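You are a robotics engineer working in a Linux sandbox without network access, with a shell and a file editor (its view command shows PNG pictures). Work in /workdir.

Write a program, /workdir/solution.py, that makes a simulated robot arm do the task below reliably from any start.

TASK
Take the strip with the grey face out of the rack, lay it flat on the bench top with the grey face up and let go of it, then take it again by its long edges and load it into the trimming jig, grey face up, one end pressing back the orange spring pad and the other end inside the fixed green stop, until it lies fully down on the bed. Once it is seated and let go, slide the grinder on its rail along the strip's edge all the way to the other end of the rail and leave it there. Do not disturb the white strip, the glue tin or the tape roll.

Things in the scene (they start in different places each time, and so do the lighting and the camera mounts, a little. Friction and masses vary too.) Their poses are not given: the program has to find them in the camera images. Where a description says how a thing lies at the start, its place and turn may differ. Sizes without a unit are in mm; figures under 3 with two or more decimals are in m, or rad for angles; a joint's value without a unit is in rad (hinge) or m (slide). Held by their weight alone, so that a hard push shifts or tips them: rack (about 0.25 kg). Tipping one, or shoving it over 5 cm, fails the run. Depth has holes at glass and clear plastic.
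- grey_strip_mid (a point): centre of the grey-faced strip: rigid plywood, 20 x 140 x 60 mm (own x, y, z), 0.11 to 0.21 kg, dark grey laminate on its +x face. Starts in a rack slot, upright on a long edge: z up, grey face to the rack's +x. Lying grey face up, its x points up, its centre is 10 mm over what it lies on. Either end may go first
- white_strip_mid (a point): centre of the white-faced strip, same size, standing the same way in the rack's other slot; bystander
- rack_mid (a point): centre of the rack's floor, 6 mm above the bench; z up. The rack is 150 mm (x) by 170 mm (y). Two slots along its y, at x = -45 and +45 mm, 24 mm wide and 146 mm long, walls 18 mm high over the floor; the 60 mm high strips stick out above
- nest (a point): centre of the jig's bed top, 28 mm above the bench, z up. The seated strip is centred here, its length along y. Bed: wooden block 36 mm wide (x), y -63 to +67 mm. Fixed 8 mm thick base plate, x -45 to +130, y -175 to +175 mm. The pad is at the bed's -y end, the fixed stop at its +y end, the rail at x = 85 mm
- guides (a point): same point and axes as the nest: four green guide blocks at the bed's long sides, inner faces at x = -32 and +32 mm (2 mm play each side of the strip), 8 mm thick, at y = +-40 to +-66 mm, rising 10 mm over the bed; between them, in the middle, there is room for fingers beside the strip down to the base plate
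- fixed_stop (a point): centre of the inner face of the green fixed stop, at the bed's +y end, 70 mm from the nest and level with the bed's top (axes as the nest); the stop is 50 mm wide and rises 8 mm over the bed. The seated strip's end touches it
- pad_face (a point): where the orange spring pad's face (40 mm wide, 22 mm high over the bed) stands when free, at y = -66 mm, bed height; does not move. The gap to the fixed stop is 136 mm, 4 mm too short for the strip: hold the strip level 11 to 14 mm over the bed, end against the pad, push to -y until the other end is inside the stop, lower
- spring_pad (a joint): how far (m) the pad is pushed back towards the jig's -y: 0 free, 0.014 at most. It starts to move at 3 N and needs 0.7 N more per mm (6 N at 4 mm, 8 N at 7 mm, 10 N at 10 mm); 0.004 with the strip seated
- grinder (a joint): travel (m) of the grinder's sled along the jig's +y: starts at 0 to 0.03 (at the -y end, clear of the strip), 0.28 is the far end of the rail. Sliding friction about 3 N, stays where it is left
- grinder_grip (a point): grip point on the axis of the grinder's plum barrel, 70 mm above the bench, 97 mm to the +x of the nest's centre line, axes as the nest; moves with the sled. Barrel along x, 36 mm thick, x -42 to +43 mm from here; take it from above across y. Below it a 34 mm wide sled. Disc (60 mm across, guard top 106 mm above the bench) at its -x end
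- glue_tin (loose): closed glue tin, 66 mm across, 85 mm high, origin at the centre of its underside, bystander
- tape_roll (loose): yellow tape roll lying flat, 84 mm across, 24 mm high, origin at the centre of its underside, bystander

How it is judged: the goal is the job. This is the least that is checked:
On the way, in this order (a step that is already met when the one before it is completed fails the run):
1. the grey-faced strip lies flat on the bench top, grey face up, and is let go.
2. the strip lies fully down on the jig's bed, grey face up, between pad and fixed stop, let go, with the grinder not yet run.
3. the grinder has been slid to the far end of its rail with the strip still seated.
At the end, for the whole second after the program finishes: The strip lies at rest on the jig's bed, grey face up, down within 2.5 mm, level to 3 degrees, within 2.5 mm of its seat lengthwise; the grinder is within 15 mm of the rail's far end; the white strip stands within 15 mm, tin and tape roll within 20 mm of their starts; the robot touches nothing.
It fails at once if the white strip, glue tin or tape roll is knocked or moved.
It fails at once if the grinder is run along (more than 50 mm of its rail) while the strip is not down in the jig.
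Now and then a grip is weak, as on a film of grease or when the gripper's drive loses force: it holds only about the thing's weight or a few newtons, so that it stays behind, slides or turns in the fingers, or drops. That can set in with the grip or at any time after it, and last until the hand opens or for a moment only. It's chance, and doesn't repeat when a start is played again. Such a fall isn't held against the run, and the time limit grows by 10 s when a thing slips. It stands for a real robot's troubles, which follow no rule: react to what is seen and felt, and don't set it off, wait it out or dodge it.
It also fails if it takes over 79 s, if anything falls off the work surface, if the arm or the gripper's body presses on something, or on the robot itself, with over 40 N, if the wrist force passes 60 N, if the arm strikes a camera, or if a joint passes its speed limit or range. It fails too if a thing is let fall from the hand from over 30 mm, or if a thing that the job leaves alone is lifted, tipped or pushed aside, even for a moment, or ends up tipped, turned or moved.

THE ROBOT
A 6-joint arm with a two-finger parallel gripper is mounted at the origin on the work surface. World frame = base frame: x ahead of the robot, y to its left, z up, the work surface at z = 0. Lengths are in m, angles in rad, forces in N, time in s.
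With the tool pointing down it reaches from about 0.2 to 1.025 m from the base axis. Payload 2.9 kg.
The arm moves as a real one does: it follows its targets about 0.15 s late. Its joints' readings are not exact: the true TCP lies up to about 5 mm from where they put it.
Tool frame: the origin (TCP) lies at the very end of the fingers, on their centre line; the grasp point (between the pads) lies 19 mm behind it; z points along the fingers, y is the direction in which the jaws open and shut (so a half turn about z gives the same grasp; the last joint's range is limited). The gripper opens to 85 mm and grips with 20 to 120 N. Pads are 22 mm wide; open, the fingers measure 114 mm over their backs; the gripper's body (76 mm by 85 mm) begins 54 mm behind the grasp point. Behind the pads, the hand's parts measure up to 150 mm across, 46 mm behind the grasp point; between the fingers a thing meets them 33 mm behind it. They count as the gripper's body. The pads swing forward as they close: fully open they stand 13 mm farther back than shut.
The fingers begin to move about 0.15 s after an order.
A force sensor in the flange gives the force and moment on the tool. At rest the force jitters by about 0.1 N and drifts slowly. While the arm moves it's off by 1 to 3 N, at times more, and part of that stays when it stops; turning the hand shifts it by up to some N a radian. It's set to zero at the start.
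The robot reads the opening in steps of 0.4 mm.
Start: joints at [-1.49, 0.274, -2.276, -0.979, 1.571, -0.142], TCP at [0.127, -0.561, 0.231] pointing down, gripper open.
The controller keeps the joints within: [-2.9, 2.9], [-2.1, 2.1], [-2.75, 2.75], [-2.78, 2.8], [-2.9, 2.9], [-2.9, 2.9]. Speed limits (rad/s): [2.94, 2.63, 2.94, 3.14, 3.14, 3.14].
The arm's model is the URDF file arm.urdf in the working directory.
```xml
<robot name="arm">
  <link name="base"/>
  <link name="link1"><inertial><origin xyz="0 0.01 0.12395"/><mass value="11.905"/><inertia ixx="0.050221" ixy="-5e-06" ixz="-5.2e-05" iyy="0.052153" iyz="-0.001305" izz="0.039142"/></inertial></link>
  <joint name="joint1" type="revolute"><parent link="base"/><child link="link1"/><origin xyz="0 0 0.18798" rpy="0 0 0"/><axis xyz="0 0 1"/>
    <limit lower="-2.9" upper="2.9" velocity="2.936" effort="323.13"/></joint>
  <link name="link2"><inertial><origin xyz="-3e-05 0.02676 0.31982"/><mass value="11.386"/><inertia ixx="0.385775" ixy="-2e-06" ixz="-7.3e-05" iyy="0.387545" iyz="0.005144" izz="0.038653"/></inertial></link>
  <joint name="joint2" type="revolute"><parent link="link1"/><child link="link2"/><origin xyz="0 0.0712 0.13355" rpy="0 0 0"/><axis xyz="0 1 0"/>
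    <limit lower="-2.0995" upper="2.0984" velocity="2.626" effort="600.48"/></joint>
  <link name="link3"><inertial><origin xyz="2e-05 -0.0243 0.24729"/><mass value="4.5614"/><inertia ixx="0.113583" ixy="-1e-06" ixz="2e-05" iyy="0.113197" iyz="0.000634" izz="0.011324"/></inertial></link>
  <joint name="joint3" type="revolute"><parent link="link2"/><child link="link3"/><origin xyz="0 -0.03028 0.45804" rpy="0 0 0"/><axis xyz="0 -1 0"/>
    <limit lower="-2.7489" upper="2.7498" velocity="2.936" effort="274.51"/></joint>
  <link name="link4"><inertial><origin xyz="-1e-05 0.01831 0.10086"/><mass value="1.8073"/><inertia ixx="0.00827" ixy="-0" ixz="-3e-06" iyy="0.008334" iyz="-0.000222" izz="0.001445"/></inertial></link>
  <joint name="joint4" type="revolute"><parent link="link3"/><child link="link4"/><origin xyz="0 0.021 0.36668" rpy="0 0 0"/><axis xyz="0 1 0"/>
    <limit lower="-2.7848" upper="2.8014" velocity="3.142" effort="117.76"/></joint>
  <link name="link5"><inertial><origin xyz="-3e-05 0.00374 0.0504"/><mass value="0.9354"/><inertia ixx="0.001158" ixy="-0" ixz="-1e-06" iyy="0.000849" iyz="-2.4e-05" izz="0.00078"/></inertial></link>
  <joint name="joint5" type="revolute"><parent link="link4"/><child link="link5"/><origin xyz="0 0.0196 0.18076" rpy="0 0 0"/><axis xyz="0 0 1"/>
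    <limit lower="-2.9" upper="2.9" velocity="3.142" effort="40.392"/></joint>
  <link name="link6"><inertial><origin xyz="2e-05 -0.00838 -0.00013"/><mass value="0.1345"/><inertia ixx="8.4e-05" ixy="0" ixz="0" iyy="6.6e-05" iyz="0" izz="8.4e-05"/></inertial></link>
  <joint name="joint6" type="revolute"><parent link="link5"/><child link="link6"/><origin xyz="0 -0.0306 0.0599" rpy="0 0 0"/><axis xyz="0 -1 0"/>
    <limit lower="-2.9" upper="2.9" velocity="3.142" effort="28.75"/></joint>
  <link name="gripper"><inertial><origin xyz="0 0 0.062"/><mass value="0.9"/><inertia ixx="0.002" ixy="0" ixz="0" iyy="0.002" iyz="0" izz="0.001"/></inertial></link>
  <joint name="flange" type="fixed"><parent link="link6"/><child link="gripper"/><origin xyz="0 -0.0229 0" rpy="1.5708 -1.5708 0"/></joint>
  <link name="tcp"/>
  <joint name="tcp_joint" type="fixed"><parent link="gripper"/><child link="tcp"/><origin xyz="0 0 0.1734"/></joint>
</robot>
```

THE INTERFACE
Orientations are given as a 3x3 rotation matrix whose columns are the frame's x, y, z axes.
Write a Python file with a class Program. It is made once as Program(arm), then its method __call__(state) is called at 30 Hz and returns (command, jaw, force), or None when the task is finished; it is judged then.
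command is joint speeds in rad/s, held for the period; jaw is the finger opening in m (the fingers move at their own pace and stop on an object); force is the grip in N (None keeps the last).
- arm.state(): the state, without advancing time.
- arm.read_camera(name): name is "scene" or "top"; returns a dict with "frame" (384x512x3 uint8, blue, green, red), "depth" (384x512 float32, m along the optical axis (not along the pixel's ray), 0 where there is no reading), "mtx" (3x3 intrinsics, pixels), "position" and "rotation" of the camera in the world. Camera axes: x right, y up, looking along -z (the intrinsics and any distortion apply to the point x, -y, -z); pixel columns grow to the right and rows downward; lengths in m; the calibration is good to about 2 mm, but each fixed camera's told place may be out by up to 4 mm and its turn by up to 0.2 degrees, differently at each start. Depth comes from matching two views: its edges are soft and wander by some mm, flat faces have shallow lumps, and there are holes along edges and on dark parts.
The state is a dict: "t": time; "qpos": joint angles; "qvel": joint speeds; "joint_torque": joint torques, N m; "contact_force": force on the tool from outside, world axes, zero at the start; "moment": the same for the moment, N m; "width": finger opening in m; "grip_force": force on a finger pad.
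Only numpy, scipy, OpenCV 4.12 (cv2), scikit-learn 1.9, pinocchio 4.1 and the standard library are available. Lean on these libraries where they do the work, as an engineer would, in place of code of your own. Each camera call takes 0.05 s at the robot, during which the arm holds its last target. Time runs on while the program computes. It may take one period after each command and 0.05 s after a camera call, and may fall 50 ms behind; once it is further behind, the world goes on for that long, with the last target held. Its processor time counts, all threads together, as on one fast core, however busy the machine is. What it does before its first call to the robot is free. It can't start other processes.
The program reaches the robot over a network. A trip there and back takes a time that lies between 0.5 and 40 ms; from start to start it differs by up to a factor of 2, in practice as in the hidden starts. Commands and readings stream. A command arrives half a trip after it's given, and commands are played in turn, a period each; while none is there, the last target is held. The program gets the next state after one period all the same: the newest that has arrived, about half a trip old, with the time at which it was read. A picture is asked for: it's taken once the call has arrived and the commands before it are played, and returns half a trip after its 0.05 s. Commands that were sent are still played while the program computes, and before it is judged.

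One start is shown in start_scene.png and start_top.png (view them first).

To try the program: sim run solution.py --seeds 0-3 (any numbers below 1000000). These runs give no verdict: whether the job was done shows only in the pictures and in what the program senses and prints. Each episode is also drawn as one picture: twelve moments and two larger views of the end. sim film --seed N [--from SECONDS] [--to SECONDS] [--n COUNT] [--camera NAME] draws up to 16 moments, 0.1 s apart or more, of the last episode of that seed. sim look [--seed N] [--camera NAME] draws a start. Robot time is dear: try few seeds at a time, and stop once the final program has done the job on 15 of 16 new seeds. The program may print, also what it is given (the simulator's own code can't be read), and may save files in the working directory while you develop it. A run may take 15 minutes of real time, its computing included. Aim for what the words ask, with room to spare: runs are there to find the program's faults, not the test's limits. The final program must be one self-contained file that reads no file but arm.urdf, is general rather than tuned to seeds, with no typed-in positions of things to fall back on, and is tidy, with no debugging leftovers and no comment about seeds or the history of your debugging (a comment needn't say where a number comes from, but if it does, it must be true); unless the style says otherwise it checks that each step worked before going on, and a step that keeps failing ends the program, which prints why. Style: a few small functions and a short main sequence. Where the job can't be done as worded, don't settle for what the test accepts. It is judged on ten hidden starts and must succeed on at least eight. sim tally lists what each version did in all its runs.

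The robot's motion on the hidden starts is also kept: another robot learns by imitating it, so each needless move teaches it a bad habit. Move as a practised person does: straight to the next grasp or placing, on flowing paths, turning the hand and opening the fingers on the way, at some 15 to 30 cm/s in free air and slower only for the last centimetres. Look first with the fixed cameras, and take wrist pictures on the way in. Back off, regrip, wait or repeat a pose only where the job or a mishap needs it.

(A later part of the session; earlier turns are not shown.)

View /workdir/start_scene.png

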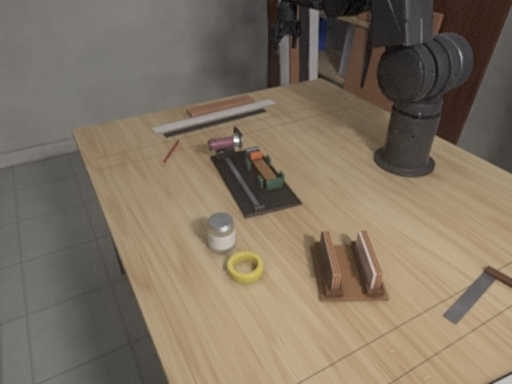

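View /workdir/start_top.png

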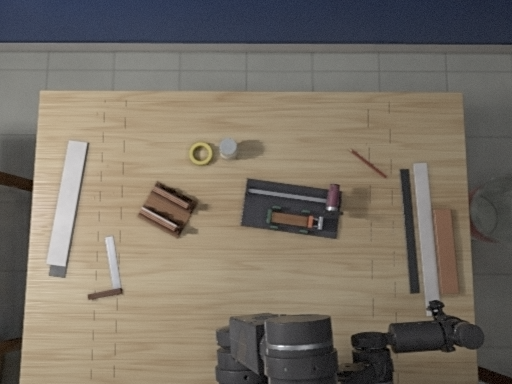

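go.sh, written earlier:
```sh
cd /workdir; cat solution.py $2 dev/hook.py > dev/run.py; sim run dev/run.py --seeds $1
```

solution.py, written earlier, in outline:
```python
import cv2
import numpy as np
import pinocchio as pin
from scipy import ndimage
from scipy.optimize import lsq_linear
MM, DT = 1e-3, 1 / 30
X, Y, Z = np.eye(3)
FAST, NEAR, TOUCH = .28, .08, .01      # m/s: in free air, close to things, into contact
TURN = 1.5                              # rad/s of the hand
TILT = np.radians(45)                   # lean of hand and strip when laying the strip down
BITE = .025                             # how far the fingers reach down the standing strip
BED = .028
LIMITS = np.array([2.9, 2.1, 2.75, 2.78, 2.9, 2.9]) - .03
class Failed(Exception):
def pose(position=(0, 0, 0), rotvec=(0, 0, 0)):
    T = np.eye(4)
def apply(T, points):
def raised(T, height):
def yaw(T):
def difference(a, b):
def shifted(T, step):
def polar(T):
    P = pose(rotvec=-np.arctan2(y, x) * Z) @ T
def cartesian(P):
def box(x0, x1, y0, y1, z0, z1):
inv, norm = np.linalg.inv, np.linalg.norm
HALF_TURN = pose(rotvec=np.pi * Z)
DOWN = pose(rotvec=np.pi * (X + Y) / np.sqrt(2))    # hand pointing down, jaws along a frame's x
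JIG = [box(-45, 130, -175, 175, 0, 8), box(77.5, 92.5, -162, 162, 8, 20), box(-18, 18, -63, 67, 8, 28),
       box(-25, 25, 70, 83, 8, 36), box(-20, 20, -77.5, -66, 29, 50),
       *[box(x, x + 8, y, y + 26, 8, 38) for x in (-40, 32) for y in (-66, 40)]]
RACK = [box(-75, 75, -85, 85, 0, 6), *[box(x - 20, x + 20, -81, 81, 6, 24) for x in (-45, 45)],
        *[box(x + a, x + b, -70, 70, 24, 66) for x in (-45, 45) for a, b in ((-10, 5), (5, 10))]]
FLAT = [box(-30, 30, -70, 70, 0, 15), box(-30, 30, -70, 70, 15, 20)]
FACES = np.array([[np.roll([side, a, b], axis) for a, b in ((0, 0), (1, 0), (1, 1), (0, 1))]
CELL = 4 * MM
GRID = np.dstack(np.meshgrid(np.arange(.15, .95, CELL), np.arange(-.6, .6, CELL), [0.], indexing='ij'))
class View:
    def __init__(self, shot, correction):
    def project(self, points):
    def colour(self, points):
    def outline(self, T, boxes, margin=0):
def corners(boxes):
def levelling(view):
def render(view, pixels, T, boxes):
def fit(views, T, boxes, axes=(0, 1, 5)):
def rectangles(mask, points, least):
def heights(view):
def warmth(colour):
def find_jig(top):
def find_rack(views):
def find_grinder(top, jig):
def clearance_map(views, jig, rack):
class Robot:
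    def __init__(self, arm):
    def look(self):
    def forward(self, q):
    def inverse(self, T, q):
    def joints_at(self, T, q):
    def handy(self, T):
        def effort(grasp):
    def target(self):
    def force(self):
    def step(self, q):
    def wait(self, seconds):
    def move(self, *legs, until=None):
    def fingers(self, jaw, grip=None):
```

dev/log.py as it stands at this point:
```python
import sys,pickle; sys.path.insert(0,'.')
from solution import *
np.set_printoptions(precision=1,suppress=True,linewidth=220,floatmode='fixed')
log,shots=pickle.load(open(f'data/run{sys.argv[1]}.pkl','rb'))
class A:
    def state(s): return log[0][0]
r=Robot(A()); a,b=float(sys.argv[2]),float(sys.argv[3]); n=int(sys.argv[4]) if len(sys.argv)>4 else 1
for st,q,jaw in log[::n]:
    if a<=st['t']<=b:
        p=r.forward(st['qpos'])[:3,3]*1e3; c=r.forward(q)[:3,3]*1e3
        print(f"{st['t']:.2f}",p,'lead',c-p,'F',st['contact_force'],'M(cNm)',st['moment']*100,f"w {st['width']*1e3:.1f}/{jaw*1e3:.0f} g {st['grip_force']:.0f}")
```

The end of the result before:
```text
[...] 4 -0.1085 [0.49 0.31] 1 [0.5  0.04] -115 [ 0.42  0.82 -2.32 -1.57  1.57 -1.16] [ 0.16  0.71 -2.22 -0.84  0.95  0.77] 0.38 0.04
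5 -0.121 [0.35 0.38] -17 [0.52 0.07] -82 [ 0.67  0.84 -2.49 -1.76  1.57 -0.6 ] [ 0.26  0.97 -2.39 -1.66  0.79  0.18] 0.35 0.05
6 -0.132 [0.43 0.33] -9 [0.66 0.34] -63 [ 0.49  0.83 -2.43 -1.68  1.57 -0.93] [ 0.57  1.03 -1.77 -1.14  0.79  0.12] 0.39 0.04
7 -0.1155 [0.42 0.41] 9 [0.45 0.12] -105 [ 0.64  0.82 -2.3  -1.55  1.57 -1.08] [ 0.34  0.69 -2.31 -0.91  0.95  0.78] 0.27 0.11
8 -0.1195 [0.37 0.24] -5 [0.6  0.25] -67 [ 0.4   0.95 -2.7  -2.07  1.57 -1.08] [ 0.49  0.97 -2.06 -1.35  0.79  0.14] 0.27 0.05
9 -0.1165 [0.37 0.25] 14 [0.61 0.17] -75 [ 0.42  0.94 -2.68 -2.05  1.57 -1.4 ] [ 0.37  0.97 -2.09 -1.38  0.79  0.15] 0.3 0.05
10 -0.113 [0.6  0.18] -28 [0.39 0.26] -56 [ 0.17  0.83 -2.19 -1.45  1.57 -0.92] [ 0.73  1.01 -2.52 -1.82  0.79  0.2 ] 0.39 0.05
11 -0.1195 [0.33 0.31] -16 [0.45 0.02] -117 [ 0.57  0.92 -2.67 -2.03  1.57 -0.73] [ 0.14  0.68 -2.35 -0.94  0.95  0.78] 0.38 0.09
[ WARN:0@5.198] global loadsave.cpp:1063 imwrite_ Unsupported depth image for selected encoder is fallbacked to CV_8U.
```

```bash
cd /workdir; bash dev/go.sh 2
```

```text
seed 2: ran (28.04 s, 0.47 s of it while the program computed)
  peaks (forces smoothed over 0.04 s; joint_speed as a share of its limit): {'wrist_N': 30.51, 'joint_speed': 0.47}
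  printed:
    log 2
    grinder -0.11599999999999994
    spot [0.454 0.088] -79.03024203319934
    touch [ 0.0005  0.0001  0.0015 -0.0001 -0.0014  0.0001] [-0.7244  0.5881  6.5866]
    seat [ 0.0016 -0.0048  0.039 ] [ 0.2344  9.8979 -0.1199]
    end [ 0.0975 -0.1165  0.0518] [ -3.6621  -0.4585 -23.9513]
seed 2 drawn, picture: /workdir/pics/film_15_2.png
1 run
```

View /workdir/pics/film_15_2.png

```bash
cd /workdir; python dev/log.py 2 12.5 28 3; cat > dev/shots.py <<'E'
import sys,pickle; sys.path.insert(0,'.')
from solution import *
log,shots=pickle.load(open(f'data/run{sys.argv[1]}.pkl','rb'))
class A:
    def state(s): return log[0][0]
r=Robot(A());o=[]
for n,c,t,q,cor in shots[2:]:
    v=View(c,cor[n]);p=r.forward(q)[:3,3]*[1,1,0]+.03*Z;u=v.project(p)
    im=cv2.resize(cv2.getRectSubPix(c['frame'],(90,90),tuple(map(float,u))),None,fx=5,fy=5,interpolation=cv2.INTER_CUBIC)
    im=cv2.convertScaleAbs(im,alpha=1.4);cv2.putText(im,f'{t:.1f}',(5,20),0,.6,(255,0,0));o.append(im)
while len(o)%4:o.append(o[0]*0)
cv2.imwrite('pics/shots.png',np.vstack([np.hstack(o[i:i+4]) for i in range(0,len(o),4)]))
E
python dev/shots.py 2
```

View /workdir/pics/shots.png

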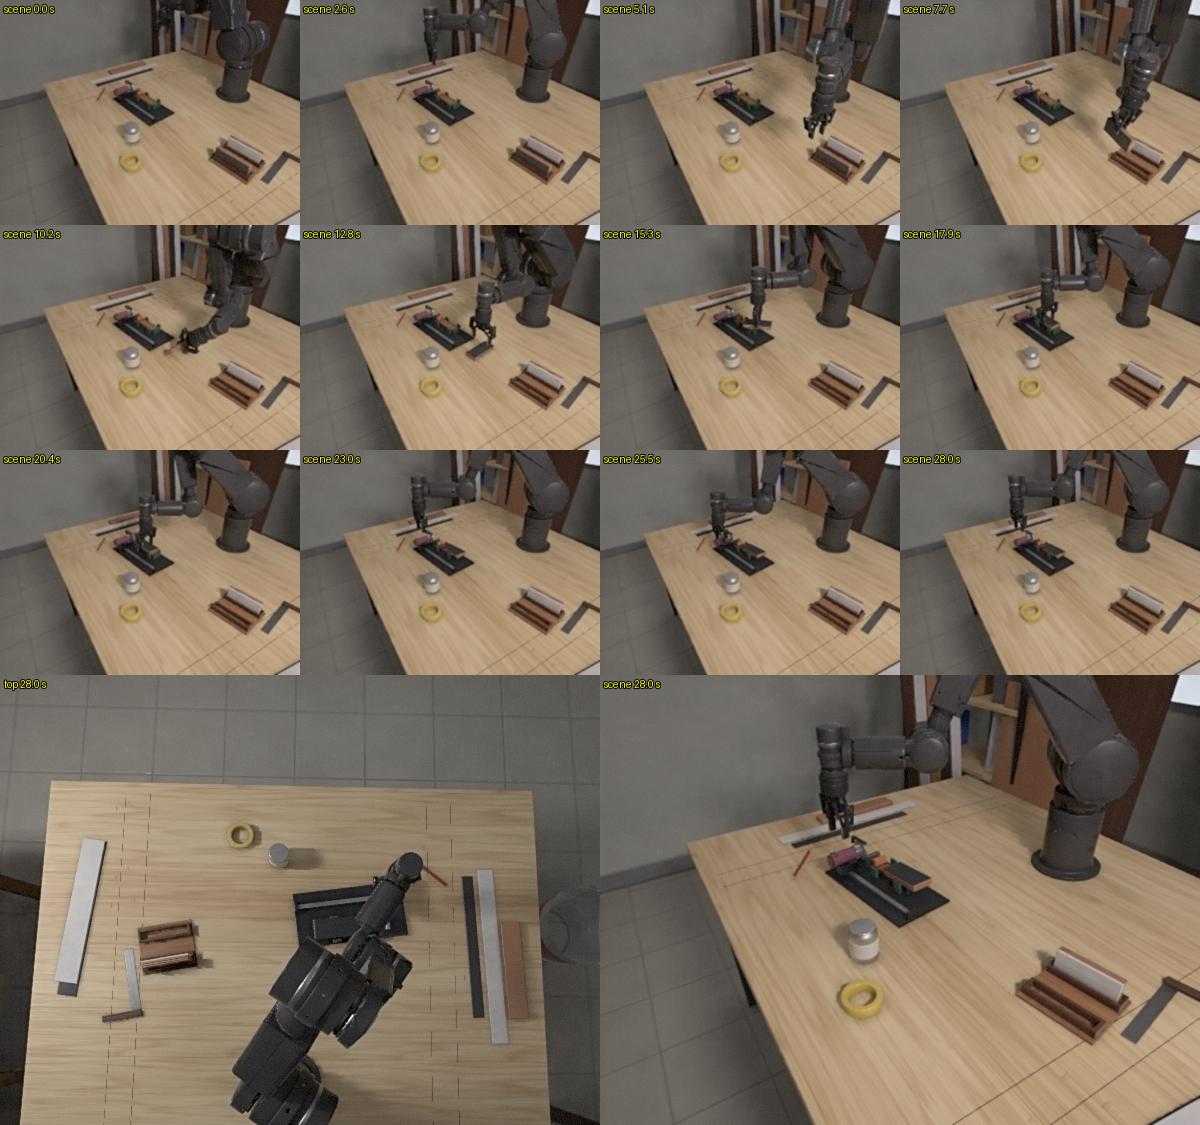

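```text
12.61 [455.5  89.3  61.5] lead [-1.5 -1.3 -3.0] F [-0.5  0.7 -0.4] M(cNm) [-1.4  1.2 -0.1] w 85.1/85 g 0
12.71 [455.1  89.0  60.6] lead [-1.1 -1.0 -8.6] F [-0.3  1.0  0.8] M(cNm) [-3.0  1.1 -0.8] w 85.1/85 g 0
12.81 [455.2  88.6  58.8] lead [ -1.2  -0.6 -14.8] F [-0.5  1.4  1.4] M(cNm) [-3.2 -1.2  1.9] w 85.1/85 g 0
12.91 [453.4  88.2  51.9] lead [  0.6  -0.2 -15.9] F [-0.3  1.5  0.4] M(cNm) [-1.9 -1.3  0.4] w 85.1/85 g 0
13.01 [450.2  88.0  42.1] lead [  3.8  -0.0 -14.1] F [-0.5  1.6 -0.3] M(cNm) [-1.6  1.5  0.3] w 85.1/85 g 0
13.11 [449.5  88.0  33.2] lead [  4.5   0.0 -13.2] F [0.1 1.1 0.5] M(cNm) [-2.2 -0.6 -0.2] w 85.1/85 g 0
13.21 [449.8  88.0  25.3] lead [  4.2   0.0 -13.3] F [-0.3  1.2 -0.1] M(cNm) [-2.9 -0.1 -1.4] w 85.1/85 g 0
13.31 [449.9  88.0  17.4] lead [  4.1   0.0 -12.6] F [-0.4  2.1  0.1] M(cNm) [-0.0  0.4  0.5] w 85.1/85 g 0
13.41 [449.8  88.0   9.5] lead [ 4.2  0.0 -7.4] F [-0.6  1.1 -0.3] M(cNm) [-1.9  0.3 -0.7] w 85.1/85 g 0
13.51 [450.4  88.0   2.9] lead [ 3.6  0.0 -0.9] F [-0.5  1.8  0.2] M(cNm) [-1.7  0.1 -2.4] w 85.1/0 g 0
13.61 [451.7  88.0   0.5] lead [2.3 0.0 1.5] F [-0.6  1.2 -0.5] M(cNm) [-2.2  0.6 -0.5] w 85.1/0 g 0
13.71 [452.7  88.0   1.0] lead [ 1.3 -0.0  1.0] F [-0.4  1.5  0.1] M(cNm) [-0.3 -1.3  0.1] w 76.0/0 g 0
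13.81 [452.9  88.0   1.1] lead [ 1.1 -0.0  0.9] F [-0.2  0.2  1.4] M(cNm) [-29.5  -4.6  -0.2] w 62.2/0 g 1
13.91 [453.8  88.1   2.0] lead [ 0.2 -0.1  0.0] F [-1.5  0.7  8.7] M(cNm) [ -8.5  26.9 -12.4] w 57.4/0 g 106
14.12 [453.8  88.1   2.0] lead [ 0.2 -0.1  1.3] F [-1.2  0.4  7.8] M(cNm) [ -5.9  22.0 -10.9] w 57.4/0 g 106
14.22 [453.8  88.1   2.0] lead [ 0.2 -0.1  9.6] F [-1.0  0.6  8.4] M(cNm) [ -4.5  22.3 -13.7] w 57.4/0 g 106
14.32 [453.9  88.1   2.7] lead [ 0.1 -0.2 28.5] F [-0.6  2.0 -3.0] M(cNm) [-1.1  1.1  0.6] w 57.4/0 g 106
14.43 [455.0  88.1  10.5] lead [-0.4 -1.8 45.6] F [ 0.3  0.9 -3.4] M(cNm) [ 0.2 -1.0 -1.3] w 57.4/0 g 107
14.53 [455.2  87.7  29.6] lead [ 2.6 -9.9 44.8] F [-1.9  1.5 -3.6] M(cNm) [ 1.9  1.9 -1.0] w 57.4/0 g 107
14.62 [457.5  84.6  55.0] lead [  6.5 -25.0  27.0] F [-1.3  2.8 -0.8] M(cNm) [ 6.8  5.0 -0.8] w 57.4/0 g 107
14.72 [463.5  74.6  76.2] lead [  7.4 -39.2   7.5] F [-0.4  2.9  0.7] M(cNm) [ 8.7 -2.6 -0.2] w 57.4/0 g 106
14.82 [467.2  56.2  84.7] lead [  9.4 -46.2  -0.3] F [-0.9  2.2 -0.8] M(cNm) [4.5 3.6 0.5] w 57.4/0 g 106
14.93 [472.0  32.4  85.0] lead [  9.0 -48.5   0.2] F [-2.0  2.3 -1.4] M(cNm) [-0.6  0.6 -1.4] w 57.4/0 g 106
15.03 [477.1   6.7  84.0] lead [  6.9 -49.3   2.0] F [-1.0  0.4 -1.5] M(cNm) [-1.4 -0.1 -0.9] w 57.4/0 g 106
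15.12 [481.0 -19.5  84.1] lead [  4.4 -49.9   2.7] F [ 0.1  1.9 -0.3] M(cNm) [-1.5 -1.0 -0.8] w 57.4/0 g 106
15.22 [483.6 -46.0  84.9] lead [  1.8 -50.5   2.7] F [ 1.1  1.4 -1.3] M(cNm) [-0.5 -3.0 -0.4] w 57.4/0 g 106
15.32 [484.9 -72.9  85.7] lead [ -1.1 -51.0   2.7] F [-0.3  1.6 -0.2] M(cNm) [ 0.2 -1.1 -2.2] w 57.4/0 g 106
15.43 [ 484.7 -100.1   86.5] lead [ -3.8 -50.1   2.3] F [ 0.7  0.9 -1.2] M(cNm) [ 0.5 -0.5 -1.0] w 57.4/0 g 106
15.53 [ 483.1 -127.2   87.3] lead [ -5.2 -42.3  -0.3] F [-0.4 -1.5 -2.2] M(cNm) [-1.2 -0.9 -1.9] w 57.4/0 g 106
15.62 [ 480.6 -152.2   87.8] lead [ -4.3 -25.5  -6.2] F [-0.2 -1.0 -1.3] M(cNm) [-5.9  2.5 -1.3] w 57.4/0 g 106
15.72 [ 479.1 -170.4   88.8] lead [ -3.0  -8.5 -14.7] F [ 0.7 -1.0  0.1] M(cNm) [-12.1   0.1  -0.5] w 57.4/0 g 106
15.82 [ 478.1 -178.5   85.2] lead [ -2.0  -0.4 -18.5] F [-0.0 -0.3  0.0] M(cNm) [-7.6  2.0  0.1] w 57.4/0 g 106
15.93 [ 477.3 -179.5   76.4] lead [ -1.2   0.5 -14.5] F [ 0.7  0.3 -0.2] M(cNm) [-1.6  0.4  0.5] w 57.4/0 g 106
16.02 [ 475.8 -178.6   66.1] lead [ 0.3 -0.3 -5.9] F [ 0.1 -0.5 -1.4] M(cNm) [-0.3  2.4 -0.2] w 57.4/0 g 106
16.12 [ 475.1 -178.2   60.0] lead [ 1.0 -0.7  0.0] F [-0.1 -0.1 -2.1] M(cNm) [0.7 1.7 1.2] w 57.4/0 g 107
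16.23 [ 475.5 -178.4   59.0] lead [ 0.5 -0.5  1.0] F [-0.0 -0.6 -1.2] M(cNm) [-1.3 -0.1  1.6] w 57.4/0 g 107
16.32 [ 476.0 -178.7   59.5] lead [ 0.1 -0.2  0.5] F [ 0.6 -0.3 -1.4] M(cNm) [-1.8  0.1  0.4] w 57.4/0 g 107
16.43 [ 476.1 -178.8   59.6] lead [-0.0 -0.2  0.4] F [ 0.5 -0.2 -1.4] M(cNm) [0.6 1.1 1.6] w 57.4/0 g 107
16.64 [ 476.2 -178.8   59.7] lead [-0.1 -0.1 -1.2] F [ 0.3 -0.3 -1.5] M(cNm) [-1.2  0.1 -0.2] w 57.4/0 g 107
16.74 [ 476.5 -179.0   60.0] lead [-0.4  0.1 -8.0] F [-0.1 -0.6 -1.6] M(cNm) [ 1.7  2.8 -0.1] w 57.4/0 g 107
16.84 [ 478.1 -179.9   60.4] lead [ -2.0   1.0 -15.2] F [-0.4 -0.5 -0.8] M(cNm) [ 0.2  1.4 -0.0] w 57.4/0 g 106
16.94 [ 478.3 -180.0   54.5] lead [ -2.2   1.1 -11.5] F [ 0.1 -0.5 -0.3] M(cNm) [-0.4  2.1  0.1] w 57.4/0 g 106
17.04 [ 476.5 -179.0   45.3] lead [-0.4  0.1 -2.3] F [-0.1 -0.5 -1.8] M(cNm) [1.3 1.5 1.8] w 57.4/0 g 107
17.14 [ 475.3 -178.3   41.1] lead [ 0.8 -0.6  1.9] F [-0.0  0.1 -2.1] M(cNm) [1.7 1.6 0.2] w 57.4/0 g 107
17.24 [ 475.6 -178.5   41.4] lead [ 0.5 -0.4  1.6] F [-0.3 -0.2 -1.5] M(cNm) [-0.4  0.6  1.5] w 57.4/0 g 107
17.46 [ 475.7 -178.5   41.5] lead [ 0.4 -0.5  1.5] F [-0.0 -0.4 -1.6] M(cNm) [0.6 0.2 0.1] w 57.4/0 g 107
17.56 [ 475.7 -178.5   41.5] lead [ 0.5 -1.4  1.5] F [-0.1 -0.2 -1.2] M(cNm) [0.8 1.1 0.4] w 57.4/0 g 107
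17.66 [ 475.7 -178.5   41.5] lead [ 0.7 -2.3  1.5] F [-0.1 -0.3 -1.8] M(cNm) [-0.6  0.8  0.2] w 57.4/0 g 107
17.76 [ 476.0 -179.3   41.9] lead [ 0.5 -2.5  1.1] F [ 0.0 -0.0 -1.8] M(cNm) [0.4 0.6 0.5] w 57.4/0 g 107
17.86 [ 477.2 -181.1   43.3] lead [-0.5 -1.7 -0.3] F [-0.6 -0.1 -1.3] M(cNm) [-0.3  0.2  0.1] w 57.4/0 g 107
17.96 [ 478.0 -182.7   44.2] lead [-1.1 -1.1 -1.2] F [-0.3 -0.3 -1.7] M(cNm) [-0.7  0.5  1.3] w 57.4/0 g 107
18.06 [ 477.7 -183.5   43.9] lead [-0.7 -1.3 -0.9] F [-0.2  0.0 -1.5] M(cNm) [-0.2  2.3  1.2] w 57.4/0 g 107
18.16 [ 477.6 -184.4   43.7] lead [-0.4 -1.4 -0.7] F [ 0.6 -0.0 -1.2] M(cNm) [-0.1  1.0  0.5] w 57.4/0 g 107
18.26 [ 477.6 -185.3   43.5] lead [-0.3 -1.5 -0.5] F [ 0.5  0.5 -0.7] M(cNm) [-1.3  1.1 -1.4] w 57.4/0 g 107
18.36 [ 477.7 -186.2   43.4] lead [-0.3 -1.6 -0.4] F [-0.6  3.4 -0.3] M(cNm) [58.9  9.1  4.3] w 57.4/0 g 107
18.46 [ 477.7 -187.0   43.3] lead [-0.2 -1.8 -0.3] F [-0.0  3.9 -0.1] M(cNm) [63.4  0.7  8.1] w 57.4/0 g 107
18.56 [ 477.8 -187.9   43.3] lead [-0.1 -1.8 -0.3] F [-0.6  4.6 -0.5] M(cNm) [74.4  4.3  5.9] w 57.4/0 g 107
18.66 [ 478.0 -188.9   43.3] lead [-0.2 -1.8 -0.3] F [-0.5  5.1 -0.0] M(cNm) [87.9  6.0 10.5] w 57.4/0 g 107
18.76 [ 478.1 -189.9   43.3] lead [-0.2 -1.8 -0.3] F [-0.9  6.1  0.0] M(cNm) [99.5  4.6 11.2] w 57.4/0 g 107
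18.86 [ 478.2 -190.8   43.3] lead [-0.2 -1.8 -0.3] F [-0.2  6.9  0.4] M(cNm) [112.0   3.1  11.8] w 57.4/0 g 107
18.96 [ 478.3 -191.8   43.3] lead [-0.2 -1.9 -0.3] F [-0.2  7.8  0.5] M(cNm) [125.8  -0.1  14.4] w 57.4/0 g 107
19.06 [ 478.4 -192.7   43.3] lead [-0.2 -1.9 -0.3] F [-0.6  8.1  0.4] M(cNm) [137.0  -0.1  18.3] w 57.4/0 g 107
19.16 [ 478.6 -193.6   43.3] lead [-0.3 -1.1 -0.3] F [-0.6  8.9  0.4] M(cNm) [148.5  -3.5  18.1] w 57.4/0 g 107
19.26 [ 478.7 -194.3   43.3] lead [-0.4 -0.4 -0.3] F [-0.5  8.8  0.6] M(cNm) [157.2   1.7  16.0] w 57.4/0 g 107
19.36 [ 478.7 -194.5   43.3] lead [-0.4 -0.2 -0.3] F [-0.1  9.3  0.4] M(cNm) [159.0  -0.5  19.9] w 57.4/0 g 107
19.46 [ 478.7 -194.5   43.3] lead [-0.4 -0.2 -0.6] F [0.3 9.2 0.6] M(cNm) [159.0  -4.8  20.9] w 57.4/0 g 107
19.56 [ 478.7 -194.5   43.3] lead [-0.4 -0.2 -1.6] F [-0.1  9.4  0.4] M(cNm) [158.5  -3.9  20.1] w 57.4/0 g 107
19.66 [ 478.7 -194.5   43.3] lead [-0.4 -0.2 -2.6] F [0.1 9.3 0.7] M(cNm) [160.2  -3.2  20.7] w 57.4/0 g 107
19.76 [ 478.7 -194.5   43.3] lead [-0.4 -0.2 -3.6] F [0.0 9.2 1.1] M(cNm) [159.4  -2.5  19.5] w 57.4/0 g 107
19.86 [ 479.0 -194.8   43.4] lead [-0.7  0.0 -4.7] F [-3.7  8.6 -1.3] M(cNm) [164.0  66.1  -3.9] w 57.4/0 g 107
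19.96 [ 479.5 -195.1   43.6] lead [-1.2  0.3 -5.9] F [-3.6  9.5 -2.2] M(cNm) [172.9  75.5  -6.0] w 57.4/0 g 107
20.06 [ 479.7 -195.1   42.9] lead [-1.4  0.4 -6.2] F [-2.1  9.4 -0.1] M(cNm) [169.5  33.6   9.2] w 57.4/0 g 107
20.16 [ 479.8 -195.2   41.8] lead [-1.5  0.5 -6.2] F [-1.6  9.3  0.1] M(cNm) [168.8  22.6  13.1] w 57.4/0 g 107
20.26 [ 479.9 -195.3   40.8] lead [-1.6  0.5 -6.2] F [-1.4  9.1  0.5] M(cNm) [171.2  20.7  13.0] w 57.4/0 g 107
20.36 [ 479.9 -195.3   39.8] lead [-1.6  0.5 -6.2] F [-1.6  9.1  0.4] M(cNm) [171.4  19.7  13.7] w 57.4/0 g 107
20.46 [ 480.0 -195.4   39.0] lead [0.0 0.0 0.0] F [-6.8 11.4 14.5] M(cNm) [218.9  84.3   4.9] w 57.4/0 g 108
20.56 [ 480.4 -195.6   38.9] lead [-0.4  0.2  0.1] F [-9.1 11.9 21.3] M(cNm) [237.8 115.3   1.1] w 57.4/0 g 109
20.66 [ 480.5 -195.6   39.1] lead [-0.4  0.3 -0.0] F [-3.3  9.4  2.4] M(cNm) [190.5  54.5   3.3] w 57.4/0 g 107
20.76 [ 480.3 -195.5   39.2] lead [-0.3  0.2 -0.1] F [ 0.1  9.3 -1.1] M(cNm) [187.5  -7.4  23.5] w 57.4/0 g 107
20.98 [ 480.3 -195.5   39.2] lead [-0.3  0.1 -0.2] F [ 0.6  9.5 -1.6] M(cNm) [191.0 -12.5  28.3] w 57.4/75 g 107
21.07 [ 480.3 -195.5   39.2] lead [-0.2  0.1 -0.2] F [-0.3  9.3 -2.2] M(cNm) [191.9  11.9  19.6] w 58.2/75 g 82
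21.18 [ 480.4 -195.8   39.3] lead [-0.3  0.4 -0.2] F [-0.2 -0.1  0.5] M(cNm) [-0.1 -0.7  0.4] w 71.3/75 g 0
21.27 [ 480.5 -195.9   39.3] lead [-0.4  0.5 -0.3] F [-0.3 -0.2  0.1] M(cNm) [-0.7  0.4  1.5] w 74.8/75 g 0
21.38 [ 480.5 -195.9   39.3] lead [-0.4  0.5  0.9] F [-0.1  0.1 -0.1] M(cNm) [-1.7  1.0  0.6] w 74.8/75 g 0
21.48 [ 480.6 -195.9   39.5] lead [-0.5  0.6  9.1] F [-0.3 -0.2 -0.1] M(cNm) [0.0 2.2 0.8] w 74.8/75 g 0
21.57 [ 480.6 -196.0   41.4] lead [-0.6  0.6 26.8] F [-0.9 -0.6 -1.2] M(cNm) [2.2 2.2 1.0] w 74.8/75 g 0
21.68 [ 481.7 -196.7   50.5] lead [-1.4  1.1 43.8] F [-0.5 -0.7 -1.1] M(cNm) [ 0.8 -1.3 -0.2] w 74.8/60 g 0
21.77 [ 482.5 -197.1   70.1] lead [ 0.2 -0.3 45.7] F [-0.4 -1.0 -0.9] M(cNm) [ 0.6 -0.1  0.2] w 74.4/60 g 0
21.88 [ 483.7 -197.8   96.7] lead [ 5.5 -4.6 29.5] F [ 1.2 -2.2  1.4] M(cNm) [-0.3 -0.3 -0.4] w 61.4/60 g 0
21.98 [ 485.1 -198.8  118.8] lead [ 13.7 -11.1   8.9] F [-0.6 -0.8  0.9] M(cNm) [3.9 6.3 0.3] w 60.2/60 g 0
22.07 [ 492.0 -204.2  130.5] lead [ 17.0 -14.1  -3.5] F [0.3 0.1 1.8] M(cNm) [ 2.4  4.6 -1.3] w 60.2/60 g 0
22.18 [ 502.1 -212.2  133.6] lead [ 17.2 -14.6  -7.3] F [0.2 0.1 1.0] M(cNm) [-0.2  3.5 -1.0] w 60.2/60 g 0
22.27 [ 512.9 -221.1  135.3] lead [ 16.5 -14.4  -9.8] F [-0.7 -0.6  1.3] M(cNm) [ 0.8  2.0 -0.1] w 60.2/60 g 0
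22.38 [ 522.9 -229.5  134.6] lead [ 16.6 -14.8  -9.8] F [ 0.9 -0.4  0.7] M(cNm) [0.6 1.4 0.0] w 60.2/60 g 0
22.48 [ 532.8 -238.1  133.6] lead [ 16.7 -15.2  -9.5] F [-0.3  1.0  0.2] M(cNm) [ 0.3  1.2 -1.0] w 60.2/60 g 0
22.57 [ 542.8 -246.9  132.9] lead [ 16.5 -15.5  -9.5] F [ 0.5 -0.2  0.2] M(cNm) [-0.6  0.1  0.9] w 60.2/60 g 0
22.68 [ 552.8 -255.9  132.4] lead [ 16.3 -15.7  -9.8] F [ 0.1  0.6 -0.2] M(cNm) [-0.3  2.5 -0.9] w 60.2/60 g 0
22.77 [ 562.7 -265.0  131.8] lead [ 15.8 -15.8 -10.2] F [-0.8  0.9  0.6] M(cNm) [ 0.7  1.6 -1.9] w 60.2/60 g 0
22.88 [ 572.5 -274.2  131.3] lead [ 13.3 -13.8 -12.1] F [-1.0  2.0 -0.0] M(cNm) [-2.8 -0.4 -1.4] w 60.2/60 g 0
22.98 [ 581.8 -283.0  130.6] lead [  7.5  -8.4 -16.8] F [-0.8  0.6 -0.4] M(cNm) [-0.9 -0.5  0.8] w 60.2/60 g 0
23.07 [ 589.1 -290.0  128.5] lead [  0.9  -2.1 -22.1] F [-0.5  1.2 -0.1] M(cNm) [-3.3 -0.9 -0.3] w 60.2/60 g 0
23.18 [ 591.5 -292.7  121.9] lead [ -1.5   0.6 -23.5] F [-0.1  1.5  0.0] M(cNm) [-2.7  0.3 -0.2] w 60.2/60 g 0
23.27 [ 591.6 -293.0  112.8] lead [ -1.6   0.9 -22.5] F [-0.5  1.3  0.4] M(cNm) [-4.4  1.1  0.1] w 60.2/60 g 0
23.38 [ 591.1 -292.7  101.8] lead [ -1.1   0.6 -19.4] F [-0.4  2.1  0.9] M(cNm) [-2.0  1.6  0.1] w 60.2/60 g 0
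23.48 [ 590.3 -292.2   90.8] lead [ -0.3   0.1 -16.4] F [-0.3  1.6  0.6] M(cNm) [-1.7  0.1  0.2] w 60.2/60 g 0
23.57 [ 589.8 -291.8   81.3] lead [  0.2  -0.3 -14.9] F [-0.1  1.3  0.7] M(cNm) [-1.7 -0.4 -0.8] w 60.2/60 g 0
23.68 [ 589.7 -291.8   73.0] lead [  0.3  -0.4 -14.2] F [-0.1  1.9  0.8] M(cNm) [-0.9 -0.4 -2.2] w 60.2/60 g 0
23.77 [ 590.2 -292.1   65.4] lead [ -0.2  -0.0 -11.9] F [0.2 1.7 1.0] M(cNm) [-2.3 -0.7 -0.5] w 60.2/60 g 0
23.88 [ 590.3 -292.1   58.1] lead [-0.3  0.0 -6.8] F [-0.3  1.0  0.4] M(cNm) [-2.3 -0.1 -1.4] w 60.2/60 g 0
23.98 [ 590.0 -291.9   52.7] lead [ 0.0 -0.2 -1.7] F [-0.8  1.1 -0.3] M(cNm) [-2.2  0.3  0.8] w 60.2/60 g 0
24.19 [ 590.3 -292.2   51.2] lead [-0.3  0.0 -0.2] F [-0.0  1.3  0.6] M(cNm) [-1.7 -0.5  0.6] w 60.2/0 g 0
24.29 [ 590.4 -292.2   51.3] lead [-0.4  0.1 -0.3] F [-0.3  1.7  0.5] M(cNm) [-1.9 -0.4  0.2] w 59.4/0 g 0
24.39 [ 590.4 -292.2   51.3] lead [-0.4  0.1 -0.3] F [-0.1  1.4  0.2] M(cNm) [-0.9  0.7  0.0] w 45.5/0 g 0
24.49 [ 590.6 -292.6   51.6] lead [-0.6  0.5 -0.6] F [-5.7  2.9 12.1] M(cNm) [ 31.2 102.2  12.9] w 35.2/0 g 33
24.59 [ 590.5 -292.7   51.6] lead [-0.6  1.1 -0.6] F [-2.2  3.6  8.0] M(cNm) [39.7 37.8 14.3] w 35.2/0 g 33
24.69 [ 590.5 -292.7   51.6] lead [-1.4  7.2 -0.6] F [-2.3  3.7  8.1] M(cNm) [38.5 37.7 14.1] w 35.2/0 g 33
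24.79 [ 590.6 -292.7   51.7] lead [-3.2 20.7 -0.7] F [-7.2  3.3 -8.9] M(cNm) [ 34.8 127.8  15.9] w 35.2/0 g 31
24.89 [ 590.1 -289.3   51.7] lead [ 0.4 -3.2  0.1] F [-10.2  -3.0  -1.7] M(cNm) [-73.0 194.6   0.2] w 35.2/0 g 33
24.99 [ 590.0 -288.6   51.7] lead [ 0.6 -3.9  0.0] F [ -0.3   5.0 -12.2] M(cNm) [69.5  5.4 10.1] w 35.2/0 g 32
25.09 [ 590.3 -290.7   51.7] lead [ 0.3 -1.8  0.0] F [ -4.8   3.5 -15.2] M(cNm) [52.3 81.7 20.7] w 35.2/0 g 32
25.19 [ 590.4 -291.8   51.8] lead [ 0.1 -0.7  0.0] F [ -4.7   3.9 -17.5] M(cNm) [45.8 83.8 14.4] w 35.2/60 g 32
25.29 [ 590.4 -291.9   51.7] lead [ 0.1 -0.6  0.0] F [ -4.7   4.1 -16.3] M(cNm) [47.5 82.9  9.9] w 35.2/60 g 32
25.39 [ 591.3 -292.4   52.4] lead [-0.7 -0.1 -0.6] F [-0.1  1.3  1.1] M(cNm) [-4.8 -4.5 -0.4] w 44.7/60 g 0
25.49 [ 592.1 -293.0   52.9] lead [-1.6  0.5 -1.1] F [-1.2  1.3  0.3] M(cNm) [-2.5 -1.2 -2.6] w 59.0/60 g 0
25.59 [ 592.2 -293.1   52.9] lead [-1.6  0.5 -1.2] F [-1.3  1.4  0.2] M(cNm) [-1.5  1.2 -1.5] w 60.2/60 g 0
25.69 [ 592.1 -293.2   52.9] lead [-1.6  0.6  0.0] F [-0.9  1.2  0.5] M(cNm) [-1.6  1.0 -1.6] w 60.2/60 g 0
25.79 [ 591.9 -293.5   52.9] lead [-1.4  1.0  8.5] F [-1.0  1.3  0.6] M(cNm) [-3.7 -0.8 -3.1] w 60.2/60 g 0
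25.89 [ 590.6 -292.8   51.9] lead [ 0.0  0.3 29.1] F [-0.2  1.6 -1.0] M(cNm) [-1.9  0.9  0.2] w 60.2/60 g 0
25.99 [ 590.3 -292.6   59.7] lead [ 0.2  0.1 46.1] F [-0.1  0.9 -2.6] M(cNm) [ 0.4  0.5 -0.4] w 60.2/60 g 0
26.09 [ 591.9 -293.7   80.9] lead [-1.3  1.1 43.0] F [-0.6  0.6  0.1] M(cNm) [-0.6  0.6 -2.9] w 60.2/60 g 0
26.19 [ 593.3 -294.6  107.0] lead [-2.7  2.1 23.9] F [-0.8  1.1 -0.3] M(cNm) [-0.1  0.6 -1.4] w 60.2/60 g 0
26.29 [ 593.8 -294.9  126.4] lead [-3.2  2.4  5.3] F [-1.0  1.3  0.2] M(cNm) [ 1.0 -0.4 -1.6] w 60.2/60 g 0
26.39 [ 593.4 -294.7  133.6] lead [-2.9  2.2 -1.9] F [-0.7  1.1  0.5] M(cNm) [ 1.1  0.5 -2.2] w 60.2/60 g 0
26.49 [ 592.6 -294.1  133.1] lead [-2.0  1.6 -1.3] F [-0.9  1.1 -0.5] M(cNm) [-0.6  0.6  0.3] w 60.2/60 g 0
26.59 [ 592.4 -294.0  132.8] lead [-1.8  1.4 -1.0] F [-0.4  0.8 -0.2] M(cNm) [ 0.7  0.4 -0.3] w 60.2/60 g 0
```

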